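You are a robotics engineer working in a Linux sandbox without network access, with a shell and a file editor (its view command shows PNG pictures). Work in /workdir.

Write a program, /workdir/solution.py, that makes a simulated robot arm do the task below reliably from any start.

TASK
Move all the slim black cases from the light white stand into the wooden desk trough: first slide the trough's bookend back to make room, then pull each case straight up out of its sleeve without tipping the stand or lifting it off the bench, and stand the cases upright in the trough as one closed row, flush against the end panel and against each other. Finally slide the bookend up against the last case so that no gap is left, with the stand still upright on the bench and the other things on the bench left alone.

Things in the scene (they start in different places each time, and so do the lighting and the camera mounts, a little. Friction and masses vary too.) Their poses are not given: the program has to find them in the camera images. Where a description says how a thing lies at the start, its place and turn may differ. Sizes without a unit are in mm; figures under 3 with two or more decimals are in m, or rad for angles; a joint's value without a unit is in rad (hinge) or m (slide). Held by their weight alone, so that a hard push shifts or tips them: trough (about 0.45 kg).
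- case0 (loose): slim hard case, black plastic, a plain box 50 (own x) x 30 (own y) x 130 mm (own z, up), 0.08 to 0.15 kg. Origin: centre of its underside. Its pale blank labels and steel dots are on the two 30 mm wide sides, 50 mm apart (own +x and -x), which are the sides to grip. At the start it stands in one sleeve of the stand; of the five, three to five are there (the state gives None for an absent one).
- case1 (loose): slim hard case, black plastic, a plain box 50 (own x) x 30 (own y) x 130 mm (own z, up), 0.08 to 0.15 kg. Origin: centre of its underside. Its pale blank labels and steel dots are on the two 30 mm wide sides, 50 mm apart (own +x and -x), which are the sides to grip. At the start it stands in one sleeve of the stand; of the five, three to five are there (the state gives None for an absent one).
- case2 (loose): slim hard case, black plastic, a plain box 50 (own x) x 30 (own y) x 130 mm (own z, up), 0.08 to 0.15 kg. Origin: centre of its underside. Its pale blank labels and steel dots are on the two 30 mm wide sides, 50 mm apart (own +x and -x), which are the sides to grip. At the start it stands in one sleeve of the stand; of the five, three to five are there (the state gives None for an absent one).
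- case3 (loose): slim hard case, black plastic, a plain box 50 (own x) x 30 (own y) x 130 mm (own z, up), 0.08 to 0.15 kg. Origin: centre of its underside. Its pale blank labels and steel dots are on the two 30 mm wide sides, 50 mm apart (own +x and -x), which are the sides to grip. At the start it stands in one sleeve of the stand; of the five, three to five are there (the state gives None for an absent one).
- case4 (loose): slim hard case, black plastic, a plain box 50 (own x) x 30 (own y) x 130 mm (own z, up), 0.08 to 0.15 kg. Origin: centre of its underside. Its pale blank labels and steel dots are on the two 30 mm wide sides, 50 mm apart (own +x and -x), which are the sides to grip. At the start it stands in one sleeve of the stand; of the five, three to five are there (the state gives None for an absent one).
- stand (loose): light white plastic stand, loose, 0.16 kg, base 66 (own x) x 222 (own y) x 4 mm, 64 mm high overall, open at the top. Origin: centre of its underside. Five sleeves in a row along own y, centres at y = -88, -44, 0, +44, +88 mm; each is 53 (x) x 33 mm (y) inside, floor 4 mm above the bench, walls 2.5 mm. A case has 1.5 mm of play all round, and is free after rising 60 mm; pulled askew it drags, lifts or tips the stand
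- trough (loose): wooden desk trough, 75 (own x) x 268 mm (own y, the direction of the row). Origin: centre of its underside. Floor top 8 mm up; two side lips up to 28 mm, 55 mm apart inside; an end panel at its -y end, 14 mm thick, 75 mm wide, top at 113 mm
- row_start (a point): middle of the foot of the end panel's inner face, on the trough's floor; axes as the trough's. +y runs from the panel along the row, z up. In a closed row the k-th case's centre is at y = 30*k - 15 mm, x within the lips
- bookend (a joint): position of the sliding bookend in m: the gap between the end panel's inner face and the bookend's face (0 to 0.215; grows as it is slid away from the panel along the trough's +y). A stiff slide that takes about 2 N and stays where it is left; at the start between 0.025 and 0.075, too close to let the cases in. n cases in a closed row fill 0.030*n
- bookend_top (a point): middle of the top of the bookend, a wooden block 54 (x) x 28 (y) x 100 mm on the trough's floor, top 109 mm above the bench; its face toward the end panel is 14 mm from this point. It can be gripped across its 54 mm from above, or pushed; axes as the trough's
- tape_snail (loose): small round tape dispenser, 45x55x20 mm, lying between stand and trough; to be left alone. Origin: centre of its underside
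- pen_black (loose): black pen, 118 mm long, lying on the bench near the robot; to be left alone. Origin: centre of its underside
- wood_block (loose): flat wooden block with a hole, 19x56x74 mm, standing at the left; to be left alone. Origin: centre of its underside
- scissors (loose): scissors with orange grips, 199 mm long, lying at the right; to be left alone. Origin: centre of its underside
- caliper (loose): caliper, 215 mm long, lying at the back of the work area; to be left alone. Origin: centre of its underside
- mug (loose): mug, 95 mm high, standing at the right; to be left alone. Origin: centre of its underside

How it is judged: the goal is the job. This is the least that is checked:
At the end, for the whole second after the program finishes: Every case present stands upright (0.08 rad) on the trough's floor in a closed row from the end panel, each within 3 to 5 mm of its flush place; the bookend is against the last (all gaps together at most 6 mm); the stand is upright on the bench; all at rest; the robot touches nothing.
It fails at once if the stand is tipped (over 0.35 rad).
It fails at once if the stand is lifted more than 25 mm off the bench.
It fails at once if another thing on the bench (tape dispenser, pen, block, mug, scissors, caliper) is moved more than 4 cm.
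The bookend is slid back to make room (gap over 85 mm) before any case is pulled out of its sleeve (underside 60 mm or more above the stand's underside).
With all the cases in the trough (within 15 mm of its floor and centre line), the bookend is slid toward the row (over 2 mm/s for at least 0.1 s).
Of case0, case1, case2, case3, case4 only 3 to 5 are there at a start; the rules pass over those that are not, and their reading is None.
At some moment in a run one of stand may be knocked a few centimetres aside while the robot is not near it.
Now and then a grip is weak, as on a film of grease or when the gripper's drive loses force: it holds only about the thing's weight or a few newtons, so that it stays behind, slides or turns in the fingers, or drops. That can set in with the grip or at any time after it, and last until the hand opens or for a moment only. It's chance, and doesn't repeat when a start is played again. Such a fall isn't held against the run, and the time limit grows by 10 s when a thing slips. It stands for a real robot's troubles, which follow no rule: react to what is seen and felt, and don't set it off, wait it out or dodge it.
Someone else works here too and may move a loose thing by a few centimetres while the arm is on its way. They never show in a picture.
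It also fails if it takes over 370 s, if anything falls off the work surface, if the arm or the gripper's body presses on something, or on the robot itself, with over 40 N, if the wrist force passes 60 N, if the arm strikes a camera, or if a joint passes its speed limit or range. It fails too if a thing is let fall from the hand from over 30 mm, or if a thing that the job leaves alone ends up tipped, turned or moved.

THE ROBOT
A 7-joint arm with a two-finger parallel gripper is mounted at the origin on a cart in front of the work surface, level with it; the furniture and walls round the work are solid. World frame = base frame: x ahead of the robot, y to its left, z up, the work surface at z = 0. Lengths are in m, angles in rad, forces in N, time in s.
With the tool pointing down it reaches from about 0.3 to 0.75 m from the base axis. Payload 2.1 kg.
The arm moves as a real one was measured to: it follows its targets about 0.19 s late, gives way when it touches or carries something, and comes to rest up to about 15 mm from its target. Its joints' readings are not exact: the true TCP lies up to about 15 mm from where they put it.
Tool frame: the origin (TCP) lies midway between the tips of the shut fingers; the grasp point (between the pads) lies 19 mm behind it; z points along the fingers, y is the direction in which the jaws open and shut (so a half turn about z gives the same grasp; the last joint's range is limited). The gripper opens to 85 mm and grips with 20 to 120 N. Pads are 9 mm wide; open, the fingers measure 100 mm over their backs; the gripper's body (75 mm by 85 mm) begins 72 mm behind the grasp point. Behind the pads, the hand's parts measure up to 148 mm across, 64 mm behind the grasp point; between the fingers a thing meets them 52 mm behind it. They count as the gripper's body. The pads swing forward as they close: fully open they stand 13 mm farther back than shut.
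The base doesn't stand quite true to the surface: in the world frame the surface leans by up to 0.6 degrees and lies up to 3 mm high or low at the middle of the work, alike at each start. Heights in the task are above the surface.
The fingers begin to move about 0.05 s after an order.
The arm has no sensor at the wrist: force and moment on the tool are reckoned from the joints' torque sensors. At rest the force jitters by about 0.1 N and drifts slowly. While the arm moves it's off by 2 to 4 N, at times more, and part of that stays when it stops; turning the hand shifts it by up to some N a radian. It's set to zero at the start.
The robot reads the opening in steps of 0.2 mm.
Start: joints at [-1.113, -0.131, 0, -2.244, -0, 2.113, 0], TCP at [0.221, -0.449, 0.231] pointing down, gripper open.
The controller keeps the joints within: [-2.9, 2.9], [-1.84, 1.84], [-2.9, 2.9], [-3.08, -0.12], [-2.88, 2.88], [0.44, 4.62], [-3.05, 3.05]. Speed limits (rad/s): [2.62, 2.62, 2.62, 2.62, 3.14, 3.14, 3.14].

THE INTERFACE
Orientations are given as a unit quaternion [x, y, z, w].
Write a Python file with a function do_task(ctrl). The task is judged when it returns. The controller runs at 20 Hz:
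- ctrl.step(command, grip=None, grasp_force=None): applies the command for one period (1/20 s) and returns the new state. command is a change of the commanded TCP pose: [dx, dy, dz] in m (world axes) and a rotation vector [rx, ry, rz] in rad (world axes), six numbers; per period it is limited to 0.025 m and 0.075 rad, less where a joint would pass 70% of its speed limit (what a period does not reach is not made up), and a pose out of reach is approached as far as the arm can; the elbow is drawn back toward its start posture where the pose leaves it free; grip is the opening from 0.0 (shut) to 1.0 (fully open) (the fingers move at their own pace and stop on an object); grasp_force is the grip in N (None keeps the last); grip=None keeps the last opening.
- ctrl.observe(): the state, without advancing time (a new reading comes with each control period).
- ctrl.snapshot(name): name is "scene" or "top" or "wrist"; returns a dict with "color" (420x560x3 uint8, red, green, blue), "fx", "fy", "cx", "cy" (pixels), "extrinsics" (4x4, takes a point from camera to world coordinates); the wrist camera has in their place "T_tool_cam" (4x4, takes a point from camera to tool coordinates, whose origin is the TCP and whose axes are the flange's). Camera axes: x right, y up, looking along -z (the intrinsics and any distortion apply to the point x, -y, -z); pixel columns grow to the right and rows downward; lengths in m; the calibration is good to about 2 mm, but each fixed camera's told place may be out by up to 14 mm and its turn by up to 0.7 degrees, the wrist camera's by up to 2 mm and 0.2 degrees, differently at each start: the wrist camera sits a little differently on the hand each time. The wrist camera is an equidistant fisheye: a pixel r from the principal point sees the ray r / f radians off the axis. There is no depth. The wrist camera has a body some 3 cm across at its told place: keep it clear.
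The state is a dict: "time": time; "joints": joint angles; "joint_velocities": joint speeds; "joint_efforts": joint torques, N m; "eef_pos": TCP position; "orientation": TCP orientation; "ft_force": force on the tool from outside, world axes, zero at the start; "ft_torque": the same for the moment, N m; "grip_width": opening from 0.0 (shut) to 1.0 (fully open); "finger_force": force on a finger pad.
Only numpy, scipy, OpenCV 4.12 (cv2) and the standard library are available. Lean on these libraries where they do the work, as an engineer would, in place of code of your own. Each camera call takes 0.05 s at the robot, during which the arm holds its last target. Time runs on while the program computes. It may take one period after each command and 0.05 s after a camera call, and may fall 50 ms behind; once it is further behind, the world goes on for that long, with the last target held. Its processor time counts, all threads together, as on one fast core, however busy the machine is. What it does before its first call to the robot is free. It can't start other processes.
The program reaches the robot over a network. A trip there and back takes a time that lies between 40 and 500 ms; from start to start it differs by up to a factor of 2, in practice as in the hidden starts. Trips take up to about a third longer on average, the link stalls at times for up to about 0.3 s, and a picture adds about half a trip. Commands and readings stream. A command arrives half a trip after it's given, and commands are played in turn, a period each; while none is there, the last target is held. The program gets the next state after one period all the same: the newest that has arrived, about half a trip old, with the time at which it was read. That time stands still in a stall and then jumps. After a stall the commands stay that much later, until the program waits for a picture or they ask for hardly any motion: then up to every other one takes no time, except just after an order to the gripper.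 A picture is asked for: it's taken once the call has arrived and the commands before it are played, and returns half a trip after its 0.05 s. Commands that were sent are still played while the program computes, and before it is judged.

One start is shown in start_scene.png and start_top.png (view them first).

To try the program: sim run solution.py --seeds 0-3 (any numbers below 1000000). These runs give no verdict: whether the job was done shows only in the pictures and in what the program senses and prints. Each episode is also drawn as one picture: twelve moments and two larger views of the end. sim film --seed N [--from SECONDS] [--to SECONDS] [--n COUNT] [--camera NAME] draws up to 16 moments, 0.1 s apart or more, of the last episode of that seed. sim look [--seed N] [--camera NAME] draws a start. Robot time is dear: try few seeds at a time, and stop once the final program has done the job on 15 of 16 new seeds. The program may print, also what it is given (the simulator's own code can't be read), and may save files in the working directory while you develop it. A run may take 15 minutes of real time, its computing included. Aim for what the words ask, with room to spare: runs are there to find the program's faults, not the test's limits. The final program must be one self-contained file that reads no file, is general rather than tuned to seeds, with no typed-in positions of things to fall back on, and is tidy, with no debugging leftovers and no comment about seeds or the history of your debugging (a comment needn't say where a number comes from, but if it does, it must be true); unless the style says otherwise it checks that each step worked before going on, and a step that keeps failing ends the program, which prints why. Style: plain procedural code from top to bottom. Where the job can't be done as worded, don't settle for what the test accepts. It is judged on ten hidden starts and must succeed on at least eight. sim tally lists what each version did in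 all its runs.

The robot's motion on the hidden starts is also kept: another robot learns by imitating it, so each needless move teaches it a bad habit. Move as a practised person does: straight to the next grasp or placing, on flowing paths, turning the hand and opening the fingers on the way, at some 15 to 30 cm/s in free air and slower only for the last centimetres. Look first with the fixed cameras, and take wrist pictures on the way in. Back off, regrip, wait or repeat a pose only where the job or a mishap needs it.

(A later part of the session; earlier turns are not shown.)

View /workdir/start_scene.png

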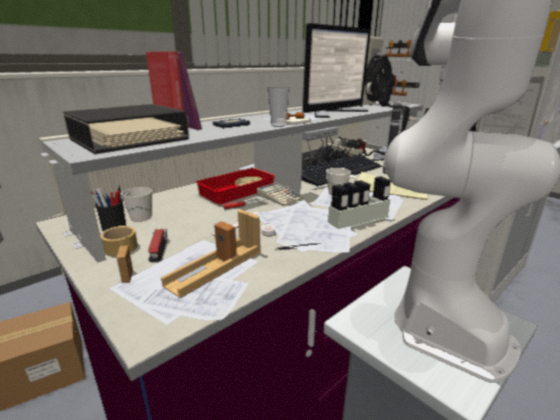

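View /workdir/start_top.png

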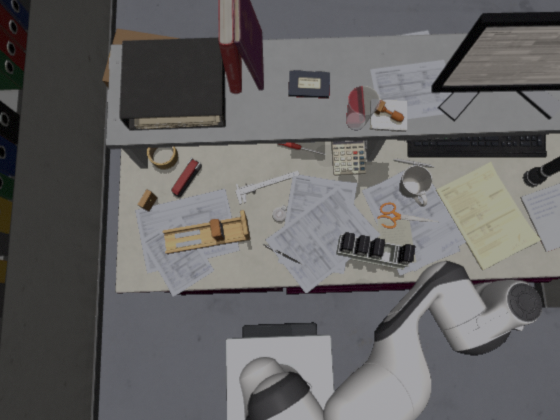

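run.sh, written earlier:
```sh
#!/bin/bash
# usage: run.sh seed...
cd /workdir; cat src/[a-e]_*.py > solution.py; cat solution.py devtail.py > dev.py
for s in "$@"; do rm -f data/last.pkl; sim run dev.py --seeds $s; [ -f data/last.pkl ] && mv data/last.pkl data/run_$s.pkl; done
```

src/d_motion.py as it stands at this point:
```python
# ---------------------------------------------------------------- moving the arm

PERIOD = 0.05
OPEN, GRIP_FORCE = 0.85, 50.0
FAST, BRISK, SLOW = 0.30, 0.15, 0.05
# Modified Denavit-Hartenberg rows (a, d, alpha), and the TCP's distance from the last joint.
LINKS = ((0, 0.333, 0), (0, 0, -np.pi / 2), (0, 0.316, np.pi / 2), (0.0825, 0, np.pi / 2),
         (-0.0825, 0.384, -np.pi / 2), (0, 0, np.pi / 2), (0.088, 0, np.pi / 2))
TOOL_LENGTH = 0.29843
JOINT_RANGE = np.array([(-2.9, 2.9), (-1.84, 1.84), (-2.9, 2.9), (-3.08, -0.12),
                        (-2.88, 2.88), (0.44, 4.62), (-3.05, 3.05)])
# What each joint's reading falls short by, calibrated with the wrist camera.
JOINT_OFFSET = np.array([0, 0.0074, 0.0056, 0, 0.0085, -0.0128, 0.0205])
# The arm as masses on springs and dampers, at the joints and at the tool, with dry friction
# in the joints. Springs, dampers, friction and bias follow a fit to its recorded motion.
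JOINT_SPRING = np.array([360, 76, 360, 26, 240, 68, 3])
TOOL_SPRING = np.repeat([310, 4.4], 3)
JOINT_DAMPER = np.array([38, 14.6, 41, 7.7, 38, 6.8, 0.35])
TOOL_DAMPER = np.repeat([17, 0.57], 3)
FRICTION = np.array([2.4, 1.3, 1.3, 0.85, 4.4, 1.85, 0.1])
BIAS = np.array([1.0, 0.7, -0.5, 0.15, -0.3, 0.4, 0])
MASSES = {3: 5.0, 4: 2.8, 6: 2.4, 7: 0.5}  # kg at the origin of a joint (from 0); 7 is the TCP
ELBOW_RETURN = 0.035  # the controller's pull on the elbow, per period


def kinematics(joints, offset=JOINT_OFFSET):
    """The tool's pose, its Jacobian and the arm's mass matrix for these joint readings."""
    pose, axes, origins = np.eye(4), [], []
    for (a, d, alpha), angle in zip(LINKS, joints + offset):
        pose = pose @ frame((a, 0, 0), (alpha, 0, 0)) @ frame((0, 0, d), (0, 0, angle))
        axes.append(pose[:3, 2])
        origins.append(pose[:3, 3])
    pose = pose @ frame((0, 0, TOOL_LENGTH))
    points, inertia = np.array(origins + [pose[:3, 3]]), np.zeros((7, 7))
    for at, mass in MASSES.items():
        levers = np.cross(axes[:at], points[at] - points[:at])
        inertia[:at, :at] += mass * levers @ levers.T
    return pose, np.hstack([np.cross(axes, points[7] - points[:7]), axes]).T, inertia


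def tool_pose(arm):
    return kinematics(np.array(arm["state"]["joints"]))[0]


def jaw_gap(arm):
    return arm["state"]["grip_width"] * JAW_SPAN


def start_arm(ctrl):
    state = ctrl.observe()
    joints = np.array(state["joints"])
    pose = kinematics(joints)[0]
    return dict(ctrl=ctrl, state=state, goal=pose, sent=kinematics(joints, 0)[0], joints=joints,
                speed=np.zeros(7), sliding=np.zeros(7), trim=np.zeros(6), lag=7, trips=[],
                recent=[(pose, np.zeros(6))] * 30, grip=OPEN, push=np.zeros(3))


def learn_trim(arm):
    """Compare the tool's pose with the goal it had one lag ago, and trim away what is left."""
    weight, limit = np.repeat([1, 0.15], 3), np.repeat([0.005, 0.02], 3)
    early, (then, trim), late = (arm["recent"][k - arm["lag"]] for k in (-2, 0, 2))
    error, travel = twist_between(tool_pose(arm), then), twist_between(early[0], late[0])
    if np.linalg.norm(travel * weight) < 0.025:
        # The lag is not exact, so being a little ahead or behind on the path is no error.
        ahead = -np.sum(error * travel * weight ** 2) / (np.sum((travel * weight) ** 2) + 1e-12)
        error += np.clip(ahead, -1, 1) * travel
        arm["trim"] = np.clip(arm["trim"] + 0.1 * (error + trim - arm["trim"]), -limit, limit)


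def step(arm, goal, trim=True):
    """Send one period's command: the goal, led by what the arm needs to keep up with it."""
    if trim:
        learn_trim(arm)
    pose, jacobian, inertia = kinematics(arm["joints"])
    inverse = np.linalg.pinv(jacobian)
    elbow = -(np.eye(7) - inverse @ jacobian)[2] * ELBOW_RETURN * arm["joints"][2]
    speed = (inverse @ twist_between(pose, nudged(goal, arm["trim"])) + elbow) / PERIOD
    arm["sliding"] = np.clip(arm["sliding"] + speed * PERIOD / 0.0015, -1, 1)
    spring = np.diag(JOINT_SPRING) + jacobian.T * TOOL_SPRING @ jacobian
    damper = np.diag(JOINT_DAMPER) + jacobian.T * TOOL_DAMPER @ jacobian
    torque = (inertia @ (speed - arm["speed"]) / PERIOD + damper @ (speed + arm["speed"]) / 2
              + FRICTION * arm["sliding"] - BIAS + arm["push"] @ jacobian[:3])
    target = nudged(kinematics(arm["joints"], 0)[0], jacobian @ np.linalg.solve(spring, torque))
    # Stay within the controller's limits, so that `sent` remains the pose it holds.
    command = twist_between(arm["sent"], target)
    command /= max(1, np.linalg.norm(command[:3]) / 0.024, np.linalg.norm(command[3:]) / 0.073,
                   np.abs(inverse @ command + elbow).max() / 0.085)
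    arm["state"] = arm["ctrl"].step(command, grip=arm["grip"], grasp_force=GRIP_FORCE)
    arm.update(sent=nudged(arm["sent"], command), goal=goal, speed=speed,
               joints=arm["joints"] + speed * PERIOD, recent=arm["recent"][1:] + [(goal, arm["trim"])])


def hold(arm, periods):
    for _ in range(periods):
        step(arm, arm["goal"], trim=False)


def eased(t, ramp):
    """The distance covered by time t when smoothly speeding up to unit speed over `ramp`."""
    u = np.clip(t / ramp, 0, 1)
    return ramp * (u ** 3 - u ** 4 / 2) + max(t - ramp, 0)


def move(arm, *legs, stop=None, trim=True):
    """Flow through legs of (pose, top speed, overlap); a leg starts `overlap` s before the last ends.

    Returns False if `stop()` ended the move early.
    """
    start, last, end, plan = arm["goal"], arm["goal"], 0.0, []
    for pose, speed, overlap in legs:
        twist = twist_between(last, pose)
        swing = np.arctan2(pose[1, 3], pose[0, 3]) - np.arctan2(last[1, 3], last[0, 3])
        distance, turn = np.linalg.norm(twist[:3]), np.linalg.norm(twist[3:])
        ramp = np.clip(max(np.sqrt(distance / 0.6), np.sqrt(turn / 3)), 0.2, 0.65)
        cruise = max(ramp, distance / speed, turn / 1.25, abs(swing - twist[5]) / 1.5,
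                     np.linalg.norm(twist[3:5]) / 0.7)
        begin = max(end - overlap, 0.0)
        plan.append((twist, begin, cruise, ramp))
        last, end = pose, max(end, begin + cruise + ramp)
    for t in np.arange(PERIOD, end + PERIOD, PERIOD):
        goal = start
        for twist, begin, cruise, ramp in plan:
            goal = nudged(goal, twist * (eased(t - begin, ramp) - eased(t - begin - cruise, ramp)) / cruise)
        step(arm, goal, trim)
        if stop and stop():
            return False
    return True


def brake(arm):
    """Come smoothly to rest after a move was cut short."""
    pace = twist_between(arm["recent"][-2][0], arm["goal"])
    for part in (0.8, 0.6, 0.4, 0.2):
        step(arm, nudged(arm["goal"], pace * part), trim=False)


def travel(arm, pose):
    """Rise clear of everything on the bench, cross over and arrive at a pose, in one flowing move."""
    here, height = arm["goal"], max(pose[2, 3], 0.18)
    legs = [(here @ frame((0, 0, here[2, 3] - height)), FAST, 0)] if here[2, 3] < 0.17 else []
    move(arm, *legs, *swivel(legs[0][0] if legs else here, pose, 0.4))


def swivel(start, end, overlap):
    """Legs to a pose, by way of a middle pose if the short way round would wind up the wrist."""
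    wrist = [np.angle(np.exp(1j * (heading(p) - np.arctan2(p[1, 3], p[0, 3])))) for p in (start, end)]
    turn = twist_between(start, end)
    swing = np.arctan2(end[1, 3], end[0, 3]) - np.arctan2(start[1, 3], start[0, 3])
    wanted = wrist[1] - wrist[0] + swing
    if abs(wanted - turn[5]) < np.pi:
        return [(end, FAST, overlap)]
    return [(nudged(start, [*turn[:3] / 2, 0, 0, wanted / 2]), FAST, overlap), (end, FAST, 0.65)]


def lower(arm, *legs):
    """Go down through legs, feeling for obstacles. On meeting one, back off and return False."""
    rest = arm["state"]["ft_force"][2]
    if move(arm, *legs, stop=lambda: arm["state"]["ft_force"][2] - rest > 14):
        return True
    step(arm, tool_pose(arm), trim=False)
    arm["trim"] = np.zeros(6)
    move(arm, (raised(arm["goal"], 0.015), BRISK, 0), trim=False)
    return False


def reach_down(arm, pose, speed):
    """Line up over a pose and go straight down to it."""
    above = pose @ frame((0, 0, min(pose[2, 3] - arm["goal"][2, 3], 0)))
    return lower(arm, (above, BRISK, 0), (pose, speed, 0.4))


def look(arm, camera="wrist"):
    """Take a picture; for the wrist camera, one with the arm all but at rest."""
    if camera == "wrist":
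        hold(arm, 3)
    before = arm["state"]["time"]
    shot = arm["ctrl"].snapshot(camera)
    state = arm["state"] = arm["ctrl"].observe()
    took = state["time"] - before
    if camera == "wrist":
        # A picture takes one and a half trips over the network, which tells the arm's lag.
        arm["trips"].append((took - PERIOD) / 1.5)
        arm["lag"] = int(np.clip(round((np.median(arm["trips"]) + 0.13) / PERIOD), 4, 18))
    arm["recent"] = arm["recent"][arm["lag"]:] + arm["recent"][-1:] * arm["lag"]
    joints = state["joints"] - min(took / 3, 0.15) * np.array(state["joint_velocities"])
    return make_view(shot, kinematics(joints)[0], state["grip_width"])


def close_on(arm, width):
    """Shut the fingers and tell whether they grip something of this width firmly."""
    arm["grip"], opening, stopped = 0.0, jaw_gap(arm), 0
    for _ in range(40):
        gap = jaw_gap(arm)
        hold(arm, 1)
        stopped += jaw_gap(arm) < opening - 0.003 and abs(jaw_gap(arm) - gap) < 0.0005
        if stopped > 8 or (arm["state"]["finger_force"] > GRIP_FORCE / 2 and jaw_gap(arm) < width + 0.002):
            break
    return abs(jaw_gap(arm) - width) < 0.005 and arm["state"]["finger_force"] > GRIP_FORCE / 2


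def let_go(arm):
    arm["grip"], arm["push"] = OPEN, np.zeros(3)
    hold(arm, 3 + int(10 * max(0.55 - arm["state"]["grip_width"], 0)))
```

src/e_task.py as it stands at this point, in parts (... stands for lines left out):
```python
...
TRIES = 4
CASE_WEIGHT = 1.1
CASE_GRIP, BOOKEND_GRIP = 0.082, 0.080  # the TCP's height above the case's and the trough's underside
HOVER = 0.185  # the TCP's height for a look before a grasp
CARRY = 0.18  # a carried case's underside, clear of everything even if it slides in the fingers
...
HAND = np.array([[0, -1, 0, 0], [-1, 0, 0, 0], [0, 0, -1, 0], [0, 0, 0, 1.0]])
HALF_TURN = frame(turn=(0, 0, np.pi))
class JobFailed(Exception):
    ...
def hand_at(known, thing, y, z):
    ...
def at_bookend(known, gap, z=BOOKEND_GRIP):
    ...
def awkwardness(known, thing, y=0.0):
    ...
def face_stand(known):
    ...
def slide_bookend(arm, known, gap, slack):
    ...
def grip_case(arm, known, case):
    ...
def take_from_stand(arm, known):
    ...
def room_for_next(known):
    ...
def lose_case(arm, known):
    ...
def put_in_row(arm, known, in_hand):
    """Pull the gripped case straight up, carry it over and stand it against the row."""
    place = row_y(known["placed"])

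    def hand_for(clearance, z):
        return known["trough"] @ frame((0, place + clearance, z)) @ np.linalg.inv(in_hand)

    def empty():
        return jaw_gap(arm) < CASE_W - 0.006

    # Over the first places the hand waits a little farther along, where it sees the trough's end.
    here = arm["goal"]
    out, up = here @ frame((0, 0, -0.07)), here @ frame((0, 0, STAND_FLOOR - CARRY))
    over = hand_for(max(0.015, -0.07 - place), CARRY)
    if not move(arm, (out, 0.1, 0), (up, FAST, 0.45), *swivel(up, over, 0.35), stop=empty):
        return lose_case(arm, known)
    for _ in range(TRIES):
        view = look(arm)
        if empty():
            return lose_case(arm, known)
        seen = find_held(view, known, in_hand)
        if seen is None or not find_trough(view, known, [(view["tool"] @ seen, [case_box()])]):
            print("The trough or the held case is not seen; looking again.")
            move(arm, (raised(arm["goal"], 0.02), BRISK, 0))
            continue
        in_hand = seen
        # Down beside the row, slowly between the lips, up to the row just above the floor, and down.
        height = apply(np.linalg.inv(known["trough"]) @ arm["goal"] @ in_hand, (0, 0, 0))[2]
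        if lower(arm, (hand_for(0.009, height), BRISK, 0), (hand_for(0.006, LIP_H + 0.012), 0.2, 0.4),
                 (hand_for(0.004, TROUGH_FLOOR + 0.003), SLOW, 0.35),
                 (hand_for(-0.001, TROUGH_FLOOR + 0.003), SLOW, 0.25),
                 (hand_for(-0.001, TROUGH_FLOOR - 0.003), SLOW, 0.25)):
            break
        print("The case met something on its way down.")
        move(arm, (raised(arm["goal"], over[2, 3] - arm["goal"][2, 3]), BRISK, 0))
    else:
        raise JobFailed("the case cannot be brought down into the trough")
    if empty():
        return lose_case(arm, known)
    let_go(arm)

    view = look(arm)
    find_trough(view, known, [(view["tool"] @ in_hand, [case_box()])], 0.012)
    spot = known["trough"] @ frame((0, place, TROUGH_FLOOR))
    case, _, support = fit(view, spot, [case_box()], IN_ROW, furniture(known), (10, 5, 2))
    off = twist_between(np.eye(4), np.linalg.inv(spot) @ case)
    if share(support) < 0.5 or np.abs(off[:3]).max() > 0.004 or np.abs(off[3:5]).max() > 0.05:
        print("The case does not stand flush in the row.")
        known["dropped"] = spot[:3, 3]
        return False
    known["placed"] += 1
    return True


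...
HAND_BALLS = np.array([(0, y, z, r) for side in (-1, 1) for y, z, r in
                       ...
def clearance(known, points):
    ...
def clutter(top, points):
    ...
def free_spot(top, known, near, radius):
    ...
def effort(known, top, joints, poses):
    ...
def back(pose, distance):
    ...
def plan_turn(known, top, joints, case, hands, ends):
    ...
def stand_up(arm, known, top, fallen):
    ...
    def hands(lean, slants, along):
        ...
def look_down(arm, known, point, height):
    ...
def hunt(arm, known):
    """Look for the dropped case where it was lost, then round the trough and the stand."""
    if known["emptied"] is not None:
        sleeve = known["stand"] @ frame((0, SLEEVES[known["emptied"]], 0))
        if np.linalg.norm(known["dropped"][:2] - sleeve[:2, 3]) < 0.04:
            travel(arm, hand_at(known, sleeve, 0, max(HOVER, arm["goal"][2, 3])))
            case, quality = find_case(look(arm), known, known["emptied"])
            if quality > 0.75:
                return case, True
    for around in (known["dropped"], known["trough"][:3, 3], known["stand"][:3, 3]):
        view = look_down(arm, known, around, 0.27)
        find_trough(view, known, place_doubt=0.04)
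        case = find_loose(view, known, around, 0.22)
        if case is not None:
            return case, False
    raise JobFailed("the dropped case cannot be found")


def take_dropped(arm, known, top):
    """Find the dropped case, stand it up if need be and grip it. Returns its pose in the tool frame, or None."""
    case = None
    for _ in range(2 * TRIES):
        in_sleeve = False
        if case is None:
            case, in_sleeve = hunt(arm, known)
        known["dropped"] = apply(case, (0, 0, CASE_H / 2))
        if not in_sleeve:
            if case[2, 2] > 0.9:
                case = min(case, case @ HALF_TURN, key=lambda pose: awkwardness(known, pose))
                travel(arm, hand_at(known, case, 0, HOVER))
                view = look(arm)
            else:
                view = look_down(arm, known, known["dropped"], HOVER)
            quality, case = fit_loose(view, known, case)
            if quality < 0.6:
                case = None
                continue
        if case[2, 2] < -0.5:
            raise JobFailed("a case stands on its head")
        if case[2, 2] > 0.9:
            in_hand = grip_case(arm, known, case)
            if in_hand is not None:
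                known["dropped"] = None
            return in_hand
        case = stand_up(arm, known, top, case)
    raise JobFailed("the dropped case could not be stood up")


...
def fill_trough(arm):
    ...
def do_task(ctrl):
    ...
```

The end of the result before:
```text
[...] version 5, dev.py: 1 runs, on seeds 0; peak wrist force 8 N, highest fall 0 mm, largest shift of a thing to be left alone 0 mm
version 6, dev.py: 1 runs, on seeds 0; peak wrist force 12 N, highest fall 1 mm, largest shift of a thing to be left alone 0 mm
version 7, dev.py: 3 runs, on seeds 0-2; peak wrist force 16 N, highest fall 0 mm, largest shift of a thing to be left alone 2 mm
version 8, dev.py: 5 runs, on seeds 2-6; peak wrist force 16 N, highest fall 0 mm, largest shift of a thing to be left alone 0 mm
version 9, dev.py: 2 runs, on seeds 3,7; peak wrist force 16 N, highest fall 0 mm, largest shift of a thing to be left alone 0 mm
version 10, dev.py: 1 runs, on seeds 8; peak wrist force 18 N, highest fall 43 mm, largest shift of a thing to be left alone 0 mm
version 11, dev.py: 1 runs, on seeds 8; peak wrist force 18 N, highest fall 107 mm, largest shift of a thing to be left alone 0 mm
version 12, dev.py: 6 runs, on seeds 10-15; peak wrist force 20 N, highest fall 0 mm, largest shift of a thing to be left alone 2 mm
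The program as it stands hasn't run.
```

```bash
cd /workdir && sed -n 1,85p src/e_task.py; sed -n 58,72p src/c_locate.py; cat vis.py pics.py pl.py t13.py; ls data; python -c "
import numpy as np; print(np.load('data/X3_run_7.npy').round(3))"
```

View /workdir/start_scene.png

```text
# ---------------------------------------------------------------- the steps of the job

TRIES = 4
CASE_WEIGHT = 1.1
CASE_GRIP, BOOKEND_GRIP = 0.082, 0.080  # the TCP's height above the case's and the trough's underside
HOVER = 0.185  # the TCP's height for a look before a grasp
CARRY = 0.18  # a carried case's underside, clear of everything even if it slides in the fingers
# The hand points down with its jaws along a thing's x and its camera on the thing's +y side.
HAND = np.array([[0, -1, 0, 0], [-1, 0, 0, 0], [0, 0, -1, 0], [0, 0, 0, 1.0]])
HALF_TURN = frame(turn=(0, 0, np.pi))


class JobFailed(Exception):
    """A step kept failing."""


def hand_at(known, thing, y, z):
    """The tool pose that has the jaws centred on a point of a thing's y-z plane."""
    return thing @ frame((0, y, z)) @ HAND @ frame((0, -known["jaw_centre"], 0))


def at_bookend(known, gap, z=BOOKEND_GRIP):
    return hand_at(known, known["trough"], ROW_START + gap + BOOKEND_T / 2, z)


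def awkwardness(known, thing, y=0.0):
    """How ill a thing's heading suits the hand: turning, the wrist's range and the shelf."""
    hand = heading(thing @ HAND)
    wrist = hand - np.arctan2(thing[1, 3], thing[0, 3])
    return (abs(hand - heading(known["trough"] @ HAND)) + 10 * (abs(wrist) > 2.6)
            + 5 * (apply(thing, (0, y + 0.095, 0))[0] > SHELF_X - 0.025))


def face_stand(known):
    """Of the stand's two equal headings, take the one that suits the hand better."""
    turned, mirrored = known["stand"] @ HALF_TURN, [len(SLEEVES) - 1 - i for i in known["filled"][::-1]]
    if awkwardness(known, turned, SLEEVES[-1]) < awkwardness(known, known["stand"], SLEEVES[-1]):
        known["stand"], known["filled"] = turned, mirrored


def slide_bookend(arm, known, gap, slack):
    """Grip the bookend and slide it to within `slack` of a gap."""
    for attempt in range(TRIES):
        travel(arm, at_bookend(known, known["gap"], HOVER + 0.02 * attempt))
        if not find_trough(look(arm), known, gap_doubt=0.2 if attempt else 0.04):
            print("The trough is not seen; looking again.")
            continue
        if reach_down(arm, at_bookend(known, known["gap"]), BRISK) and close_on(arm, BOOKEND_W):
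            # Pressing down keeps the light trough from sliding along with the bookend.
            way, gripped = np.sign(gap - known["gap"]), jaw_gap(arm)
            arm["push"] = known["trough"][:3, :3] @ (0, (3.5 + attempt) * way, -16.0)
            hold(arm, 2)
            if move(arm, (at_bookend(known, gap + 0.003 * way), 0.08, 0), trim=False,
                    stop=lambda: jaw_gap(arm) < gripped - 0.003):
                known["gap"] = gap
            arm["push"] = np.zeros(3)
            view = look(arm)
            if find_trough(view, known, gap_doubt=0.2) and abs(known["gap"] - gap) < slack:
                # The gripped bookend shows where the jaws' middle is for the camera.
                top = apply(known["trough"], (0, ROW_START + known["gap"] + BOOKEND_T / 2, BOOKEND_TOP))
                known["jaw_centre"] = np.clip(apply(np.linalg.inv(view["tool"]), top)[1], -0.003, 0.003)
                let_go(arm)
                return
        print("The bookend is not at its place yet; gripping it again.")
        let_go(arm)
    raise JobFailed("the bookend could not be slid to %.0f mm" % (1000 * gap))


def grip_case(arm, known, case):
    """Go down on an upright case and grip it. Returns its pose in the tool frame, or None."""
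    if reach_down(arm, hand_at(known, case, 0, CASE_GRIP), BRISK) and close_on(arm, CASE_W):
        arm["push"] = np.array([0, 0, CASE_WEIGHT])
        return np.linalg.inv(tool_pose(arm)) @ case
    print("No firm grip on the case.")
    let_go(arm)
    return None


def take_from_stand(arm, known):
    """Grip the next case in the stand. Returns its pose in the tool frame, or None."""
    # The outer cases go first, so that the light stand stays balanced.
    sleeve = max(known["filled"], key=lambda i: abs(SLEEVES[i]))
    for attempt in range(TRIES):
        travel(arm, hand_at(known, known["stand"], SLEEVES[sleeve], HOVER + 0.03 * attempt))
        before, view = known["stand"] @ frame((0, SLEEVES[sleeve], 0)), look(arm)
    return shifts[(((np.clip(edge, 0, 0.3) - 0.1) * seen).sum(1) - 15 * np.abs(shifts)).argmax()]


def find_trough(view, known, held=(), place_doubt=0.12, gap_doubt=0.0):
    """Update the trough's pose and, if it is in doubt, the bookend's gap from a wrist picture."""
    pose, gap, row = known["trough"], known["gap"], row_boxes(known["placed"])
    spread = np.r_[FIRST_SIGHT, 0.004] if gap_doubt else np.r_[SEEN_BEFORE, 0.0003]
    pose, _, support = fit(view, pose, trough_boxes(gap), spread, [(pose, row), *held], (6, 3))
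    if share(support[1:]) < 0.75:
        pose, _ = search(view, "wood", known["trough"], trough_boxes(gap), (0.075, 0.075), np.arange(-7, 8) * 0.06)
        pose, _, _ = fit(view, pose, trough_boxes(gap), spread, [(pose, row), *held], (8, 4))
    # The long edges fit anywhere along the trough, so its ends are looked for separately.
    along = scan_along(view, pose, trough_boxes(gap)[1 if gap_doubt else 0:], [(pose, row)], held,
                       np.arange(-place_doubt, place_doubt, 0.002))
    pose = pose @ frame((0, along, 0))
import numpy as np, cv2, pickle, time, glob
np.set_printoptions(precision=4,suppress=True,linewidth=170)
exec(open('src/a_head.py').read()+open('src/b_vision.py').read()+open('src/c_locate.py').read()+open('src/d_motion.py').read()+open('src/e_task.py').read())
def draw(view,bodies,Z=3,crop=(200,0,440,380),gamma=.6):
    x0,y0,x1,y1=crop
    im=cv2.resize((255*(view['color'][y0:y1,x0:x1,::-1]/255)**gamma).astype(np.uint8),None,fx=Z,fy=Z,interpolation=cv2.INTER_CUBIC)
    for k,(pose,boxes) in enumerate(bodies):
        pts,e,n,o,f=find_edges(view,pose,boxes,bodies[:k]+bodies[k+1:],2)
        for p,q,ok in zip(project(view,apply(pose,pts)),e,f):
            good=ok and np.linalg.norm(p-q)<1
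            cv2.circle(im,tuple((((p-[x0,y0])+.5)*Z-.5).round().astype(int).tolist()),1,(0,255,0) if good else (0,0,255),-1)
    return im
def show(T): return np.r_[T[:3,3]*1e3,np.degrees([T[0,2],T[1,2],heading(T)])].round(1)
def pv(p): return make_view(p[1],kinematics(p[3]['joints']-min((p[3]['time']-p[2]['time'])/3,.15)*p[3]['joint_velocities'])[0],p[3]['grip_width'])
from vis import *
import sys
log,pics=pickle.load(open('data/run_%s.pkl'%sys.argv[1],'rb'))
ims=[]
for i in (map(int,sys.argv[2:]) if len(sys.argv)>2 else range(len(pics))):
    im=(255*(pics[i][1]['color'][:,:,::-1]/255)**.7).astype(np.uint8)
    if pics[i][0]=='wrist' and (len(sys.argv)<3 or len(sys.argv)>11): im=im[:,170:450].copy()
    elif len(sys.argv)<3 or len(sys.argv)>11: im=cv2.resize(im,(280,420))
    im=im.copy();cv2.putText(im,'#%d %.1f'%(i,pics[i][3]['time']),(3,15),0,.55,(0,0,255),2);ims.append(im)
n=1700//ims[0].shape[1];ims+=[ims[0]*0]*(-len(ims)%n)
cv2.imwrite('/tmp/b.png',np.vstack([np.hstack(ims[i:i+n]) for i in range(0,len(ims),n)]))
from vis import *
from u import plot
import sys
log,pics=pickle.load(open('data/run_%s.pkl'%sys.argv[1],'rb'));a,b=map(float,sys.argv[2:4])
log=[l for l in log if a<l[2]['time']<b];t=[l[2]['time'] for l in log];E=np.array([l[5] for l in log]);T=np.array([l[4] for l in log])
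plot([('pos',t,[l[2]['eef_pos']-[.4,0,0] for l in log]),('err mm',t,np.clip(E[:,:3]*1e3,-6,6)),('err deg',t,np.clip(np.degrees(E[:,3:]),-2,2)),('trim',t,T*np.repeat([1e3,57.3],3)),('F',t,[l[2]['ft_force'] for l in log]),('grip',t,[[l[2]['grip_width']*85,l[2]['finger_force']] for l in log])],'/tmp/a.png',W=1700,H=180)
from vis import *
from u import plot
import sys
out=[]
for s,pi in ((12,3),(13,3),(10,7),(15,7),(14,4)):
    log,pics=pickle.load(open('data/run_%d.pkl'%s,'rb'));a,b=pics[pi][4],pics[pi+1][4];L=log[a:min(b,a+75)]
    G=[l[3] for l in L];T=[kinematics(l[2]['joints'])[0] for l in L];Gz=np.array([g[:3,3] for g in G]);e=[]
    for i,P in enumerate(T):
        lo=max(0,i-12);j=lo+np.linalg.norm(Gz[lo:max(i-4,1)]-P[:3,3],axis=1).argmin();D=np.linalg.inv(G[j])@P;p=apply(D,[0,0,.082]);r=twist_between(np.eye(4),D)
        e.append([p[0]*1e3,p[1]*1e3,*np.degrees(r[3:5])])
    t=[l[2]['time'] for l in L]
    out+=[('seed %d case-bottom err x,y mm; rot deg'%s,t,np.clip(e,-5,5)),('z mm/10, Fz, gap/5, fingerF/5',t,[[l[2]['eef_pos'][2]*100,l[2]['ft_force'][2],l[2]['grip_width']*17,l[2]['finger_force']/5] for l in L])]
plot(out,'/tmp/a.png',H=125)
X2.npy
X3_run_10.npy
X3_run_11.npy
X3_run_7.npy
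armX.npy
armX_p1_10.npy
armX_p1_100.npy
armX_p1_3.npy
armX_p2_10.npy
armX_p2_100.npy
armX_p2_3.npy
back.pkl
d_8.pkl
obs.pkl
p1.pkl
p2.pkl
run_0.pkl
run_1.pkl
run_10.pkl
run_11.pkl
run_12.pkl
run_13.pkl
run_14.pkl
run_15.pkl
run_2.pkl
run_3.pkl
run_4.pkl
run_5.pkl
run_6.pkl
run_7.pkl
run_8.pkl
s_0.pkl
s_1.pkl
s_2.pkl
s_3.pkl
s_4.pkl
s_5.pkl
s_6.pkl
start_0.pkl
[ 3.27592e+02  1.82740e+01  2.36000e+01  2.41600e+00  2.75021e+02
  5.20650e+01  4.07903e+02  1.51290e+01  1.68176e+02  5.68230e+01
  6.24200e+00  2.83910e+01  1.01350e+01  4.73110e+01  4.75000e+00
  2.18610e+01  5.20500e+00  8.53000e-01  2.16900e+00  1.09600e+00
  1.63600e+00  4.97000e-01  3.65600e+00  1.76400e+00  2.61000e-01
  1.19000e-01  5.40000e-02  1.03900e+00  1.81000e-01 -1.67000e-01
 -7.00000e-03  7.67000e-01 -3.33000e-01  5.08000e-01 -1.80000e-02
  5.90000e-01  3.84000e-01]
```

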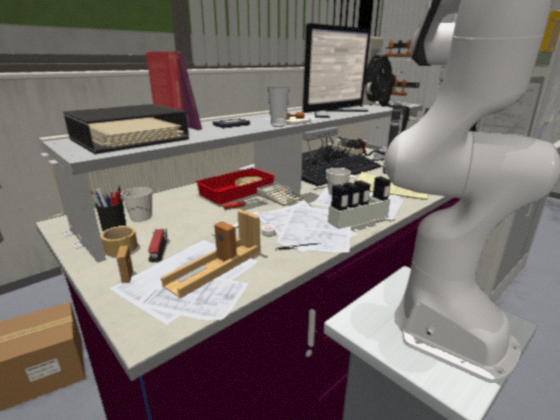

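```bash
cd /workdir && cat > st.py <<'E'
from vis import *
for s in (0,1,2,3,4,5,6,7,8,10,11,12,13,14,15):
    try: log,pics=pickle.load(open('data/run_%d.pkl'%s,'rb'))[:2]
    except Exception as e: continue
    top=pv(pics[0]);tr=survey_trough(top);st,f=survey_stand(top)
    k=dict(trough=tr,stand=st,filled=f);face_stand(k)
    print(s,'trough',show(tr)[[0,1,5]],'stand',show(k['stand'])[[0,1,5]],k['filled'],'sleeve x',(apply(k['stand'],[(0,y,0) for y in SLEEVES])[:,0]*1e3).round())
E
OMP_NUM_THREADS=1 timeout 300 python st.py
```

```text
0 trough [ 488.  -277.   -23.3] stand [546.  158.   68.2] [1, 2, 3] sleeve x [628. 587. 546. 505. 464.]
1 trough [468.  219.   20.6] stand [ 424. -168.    0.] [0, 1, 3, 4] sleeve x [424. 424. 424. 424. 424.]
2 trough [ 413.  -176.   -18.1] stand [492.  134.   34.1] [0, 1, 4] sleeve x [541. 517. 492. 467. 443.]
3 trough [395.  271.    3.2] stand [ 528.  -198.   -39.6] [0, 1, 2, 4] sleeve x [472. 500. 528. 556. 584.]
4 trough [ 488.  -101.   -20.1] stand [448.  268.   34.1] [1, 2, 3, 4] sleeve x [497. 473. 448. 423. 399.]
5 trough [495.  163.   -9.8] stand [ 544.  -284.    42.1] [0, 1, 2, 3, 4] sleeve x [603. 574. 544. 514. 485.]
6 trough [ 500.  -207.    -4.7] stand [524.  196.   -7.5] [0, 2, 4] sleeve x [512. 518. 524. 530. 536.]
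7 trough [522.  117.  -11.8] stand [ 494.  -248.   -25.6] [0, 2, 3, 4] sleeve x [456. 475. 494. 513. 532.]
8 trough [ 440.  -245.    12.3] stand [520.   86.   60.2] [0, 1, 2] sleeve x [596. 558. 520. 482. 444.]
10 trough [ 488. -193.  -17.] stand [514.  176.  110.3] [1, 3, 4] sleeve x [597. 555. 514. 473. 431.]
11 trough [ 380.  -302.   -22.2] stand [482.   96.   60.2] [1, 2, 3, 4] sleeve x [558. 520. 482. 444. 406.]
12 trough [437. 302. -15.] stand [ 570.  -176.   146.4] [0, 1, 2, 3, 4] sleeve x [619. 594. 570. 546. 521.]
13 trough [495.  185.  -11.8] stand [ 520.  -270.   -37.6] [2, 3, 4] sleeve x [466. 493. 520. 547. 574.]
14 trough [480.  303.   17.5] stand [ 450.  -216.   -43.6] [0, 1, 2, 3, 4] sleeve x [389. 420. 450. 480. 511.]
15 trough [503.  -62.  -20.1] stand [396.  242.   24.1] [1, 3, 4] sleeve x [432. 414. 396. 378. 360.]
```

```bash
cd /workdir && cp -r src src_v12 && python - <<'E'
p='src/d_motion.py';s=open(p).read()
a=s.index('JOINT_SPRING =');b=s.index('ELBOW_RETURN =')
s=s[:a]+'''JOINT_SPRING = np.array([275, 52, 408, 15, 168, 57, 6.2])
TOOL_SPRING = np.repeat([328, 18.3], 3)
JOINT_DAMPER = np.array([28.4, 10.1, 47, 4.75, 21.9, 5.2, 0.85])
TOOL_DAMPER = np.repeat([23.6, 2.4], 3)
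FRICTION = np.array([2.17, 1.1, 1.64, 0.5, 3.66, 1.76, 0.26])
BIAS, TOOL_BIAS = np.array([0.18, -0.17, 0, 0.77, -0.33, 0.51, 0]), np.array([0, 0, -1.8])
ROTOR_INERTIA = 0.12
MASSES = {3: 5.2, 4: 2.9, 6: 2.5, 7: 0.5}  # kg at the origin of a joint (from 0); 7 is the TCP
'''+s[b:]
s=s.replace("np.array(origins + [pose[:3, 3]]), np.zeros((7, 7))","np.array(origins + [pose[:3, 3]]), ROTOR_INERTIA * np.eye(7)")
s=s.replace('- BIAS + arm["push"] @ jacobian[:3])','- BIAS + (arm["push"] - TOOL_BIAS) @ jacobian[:3])')
open(p,'w').write(s)

p='src/e_task.py';s=open(p).read()
s=s.replace('''def awkwardness(''','''def past_shelf(case):
    """How far an upright hand on this case would reach past the shelf's edge."""
    return max(case[0, 3] + np.hypot(0.078 * case[0, 0], 0.048 * case[0, 1]) - SHELF_X, 0)


def at_case(known, case, z=CASE_GRIP):
    """The tool pose on or over a case. Near the shelf the hand leans away from it, about the pads."""
    outward = case[0, 1]
    lean = np.clip(past_shelf(case) / (0.05 * outward), -0.5, 0.5) if abs(outward) > 0.2 else 0
    return hand_at(known, case @ frame((0, 0, CASE_GRIP + 0.02), (lean, 0, 0)), 0, z - CASE_GRIP - 0.02)


def in_sleeve(known, sleeve):
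    return known["stand"] @ frame((0, SLEEVES[sleeve], STAND_FLOOR))


def awkwardness(''',1)
s=s.replace("reach_down(arm, hand_at(known, case, 0, CASE_GRIP), BRISK)","reach_down(arm, at_case(known, case), BRISK)")
s=s.replace('''        travel(arm, hand_at(known, known["stand"], SLEEVES[sleeve], HOVER + 0.03 * attempt))
        before, view = known["stand"] @ frame((0, SLEEVES[sleeve], 0)), look(arm)
''','''        before = in_sleeve(known, sleeve)
        travel(arm, at_case(known, before, HOVER + 0.03 * attempt))
        view = look(arm)
''')
s=s.replace('''    # Over the first places the hand waits a little farther along, where it sees the trough's end.
    here = arm["goal"]
    out, up = here @ frame((0, 0, -0.07)), here @ frame((0, 0, STAND_FLOOR - CARRY))
''','''    # Once out of its sleeve, a case near the shelf is drawn away from it as it rises.
    here, start = arm["goal"], arm["goal"] @ in_hand
    upward, away = known["stand"][:3, 2], -start[:3, 0] * start[0, 0] * past_shelf(start)
    out, up = (nudged(here, [*way, 0, 0, 0]) for way in (0.07 * upward, (CARRY - STAND_FLOOR) * upward + away))
    # Over the first places the hand waits a little farther along, where it sees the trough's end.
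''')
s=s.replace('''        sleeve = known["stand"] @ frame((0, SLEEVES[known["emptied"]], 0))
''','''        sleeve = in_sleeve(known, known["emptied"])
''')
s=s.replace('travel(arm, hand_at(known, sleeve, 0, max(HOVER, arm["goal"][2, 3])))','travel(arm, at_case(known, sleeve, max(HOVER, arm["goal"][2, 3])))')
s=s.replace("travel(arm, hand_at(known, case, 0, HOVER))","travel(arm, at_case(known, case, HOVER))")
s=s.replace("in_sleeve = False","stayed = False").replace("case, in_sleeve = hunt","case, stayed = hunt").replace("if not in_sleeve:","if not stayed:")
open(p,'w').write(s)
E
grep -n "in_sleeve" src/*.py; ./run.sh 12 2>&1 | grep -v "^1 run\|printed\|drawn"; python pl.py 12 10 35
```

```text
src/e_task.py:38:def in_sleeve(known, sleeve):
src/e_task.py:100:        before = in_sleeve(known, sleeve)
src/e_task.py:326:        sleeve = in_sleeve(known, known["emptied"])
seed 12: ran (88.08 s, 1.2 s of it while the program computed)
  peaks (forces smoothed over 0.04 s; joint_speed as a share of its limit): {'wrist_N': 17.14, 'joint_speed': 0.62}; upsets: ['stand knocked at 11.3 s']
    3.7 #1    find_trough (True, 435.5, 292.7, 0.5, 0.3, 0.3, -14.6, 64.0, 1.0)
    8.2 #2    find_trough (True, 436.6, 293.4, 1.3, 0.5, 0.2, -14.3, 198.0, 0.99)
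    12.6 #3    find_stand (True, 572.0, -185.2, 1.0, 0.1, 0.2, 147.4, [0, 1, 2, 3, 4])
    18.7 #4    find_held [-47.8  -1.   71.   27.5   0.1 -89.8] 1.00 in trough [ -0.7 -72.4 180.6   0.9  -0.4   1.1]
    18.7 #4    find_trough (True, 435.5, 293.3, -0.6, 0.5, 0.2, -14.5, 198.0, 1.0)
    21.4 #5    find_trough (True, 434.3, 292.1, -1.3, 0.5, 0.2, -15.7, 198.0, 0.99)
    21.4 #5    PLACED [-2.1  0.6  0.1  0.2 -0.2 -0.5] 0.98
    25.5 #6    find_stand (True, 573.0, -184.9, 2.1, 0.1, 0.2, 147.8, [1, 2, 3, 4])
    32.0 #7    find_held [ -2.7  -1.2  80.7   0.4   0.1 -89.6] 1.00 in trough [ -0.  -65.  178.2   0.4  -0.2   0.3]
    32.0 #7    find_trough (True, 435.2, 291.6, 0.9, 0.5, 0.2, -15.6, 198.0, 1.0)
    34.9 #8    find_trough (True, 434.7, 292.7, 0.4, 0.5, 0.2, -15.6, 198.0, 1.0)
    34.9 #8    PLACED [ 0.2 -0.1  0.3 -0.1 -0.  -0. ] 1.0
    38.9 #9    find_stand (True, 572.8, -184.7, 1.7, 0.1, 0.2, 147.8, [1, 2, 3])
    45.5 #10    find_held [  1.7  -1.1  82.6  -0.   -0.  -89.9] 1.00 in trough [  0.5 -29.8 181.1   0.1  -0.2   0.2]
    45.5 #10    find_trough (True, 435.2, 292.5, 0.8, 0.5, 0.2, -15.5, 198.2, 0.98)
    48.2 #11    find_trough (True, 434.7, 292.5, -0.1, 0.4, 0.2, -15.5, 198.0, 1.0)
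    48.2 #11    PLACED [-0.9  0.2  0.4 -0.1  0.  -0.1] 1.0
    52.5 #12    find_stand (True, 573.0, -184.2, 1.4, 0.1, 0.2, 147.8, [2, 3])
    59.0 #13    find_held [  0.4  -0.5  81.9  -0.   -0.1 -89.9] 1.00 in trough [  0.1  -0.7 180.7   0.4  -0.1   0.3]
    59.0 #13    find_trough (True, 435.3, 292.8, 0.8, 0.4, 0.2, -15.4, 198.0, 0.99)
    61.7 #14    find_trough (True, 434.9, 292.3, 0.6, 0.4, 0.2, -15.4, 198.1, 1.0)
    61.7 #14    PLACED [-0.7  0.4  0.  -0.2 -0.1 -0.1] 1.0
    65.9 #15    find_stand (True, 572.9, -184.4, 1.1, 0.1, 0.2, 147.9, [2])
    68.9 #15 The case has slipped out of the fingers.
    77.1 #17    find_held [  2.2  -0.6  80.3  -0.1  -0.2 -90.1] 1.00 in trough [  2.3  29.5 184.3   0.2  -0.2   0.6]
    77.1 #17    find_trough (True, 435.4, 292.3, 1.1, 0.4, 0.2, -15.6, 198.1, 0.99)
    80.0 #18    find_trough (True, 434.7, 292.6, 1.0, 0.4, 0.3, -15.5, 198.2, 0.97)
    80.0 #18    PLACED [ 1.1  0.1 -0.3  0.  -0.1 -0.1] 1.0
    81.7 #19    find_trough (True, 435.1, 292.6, 1.6, 0.2, 0.4, -15.6, 198.2, 0.98)
    84.9 #20    find_trough (True, 434.5, 292.7, 1.1, 0.2, 0.5, -15.3, 149.7, 1.0)
    86.5 #20 5 cases stand in a closed row; the bookend is at 149.7 mm.
```

View /tmp/a.png

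```bash
cd /workdir && python pics.py 12 3 4 5 15 16 17
```

View /tmp/b.png

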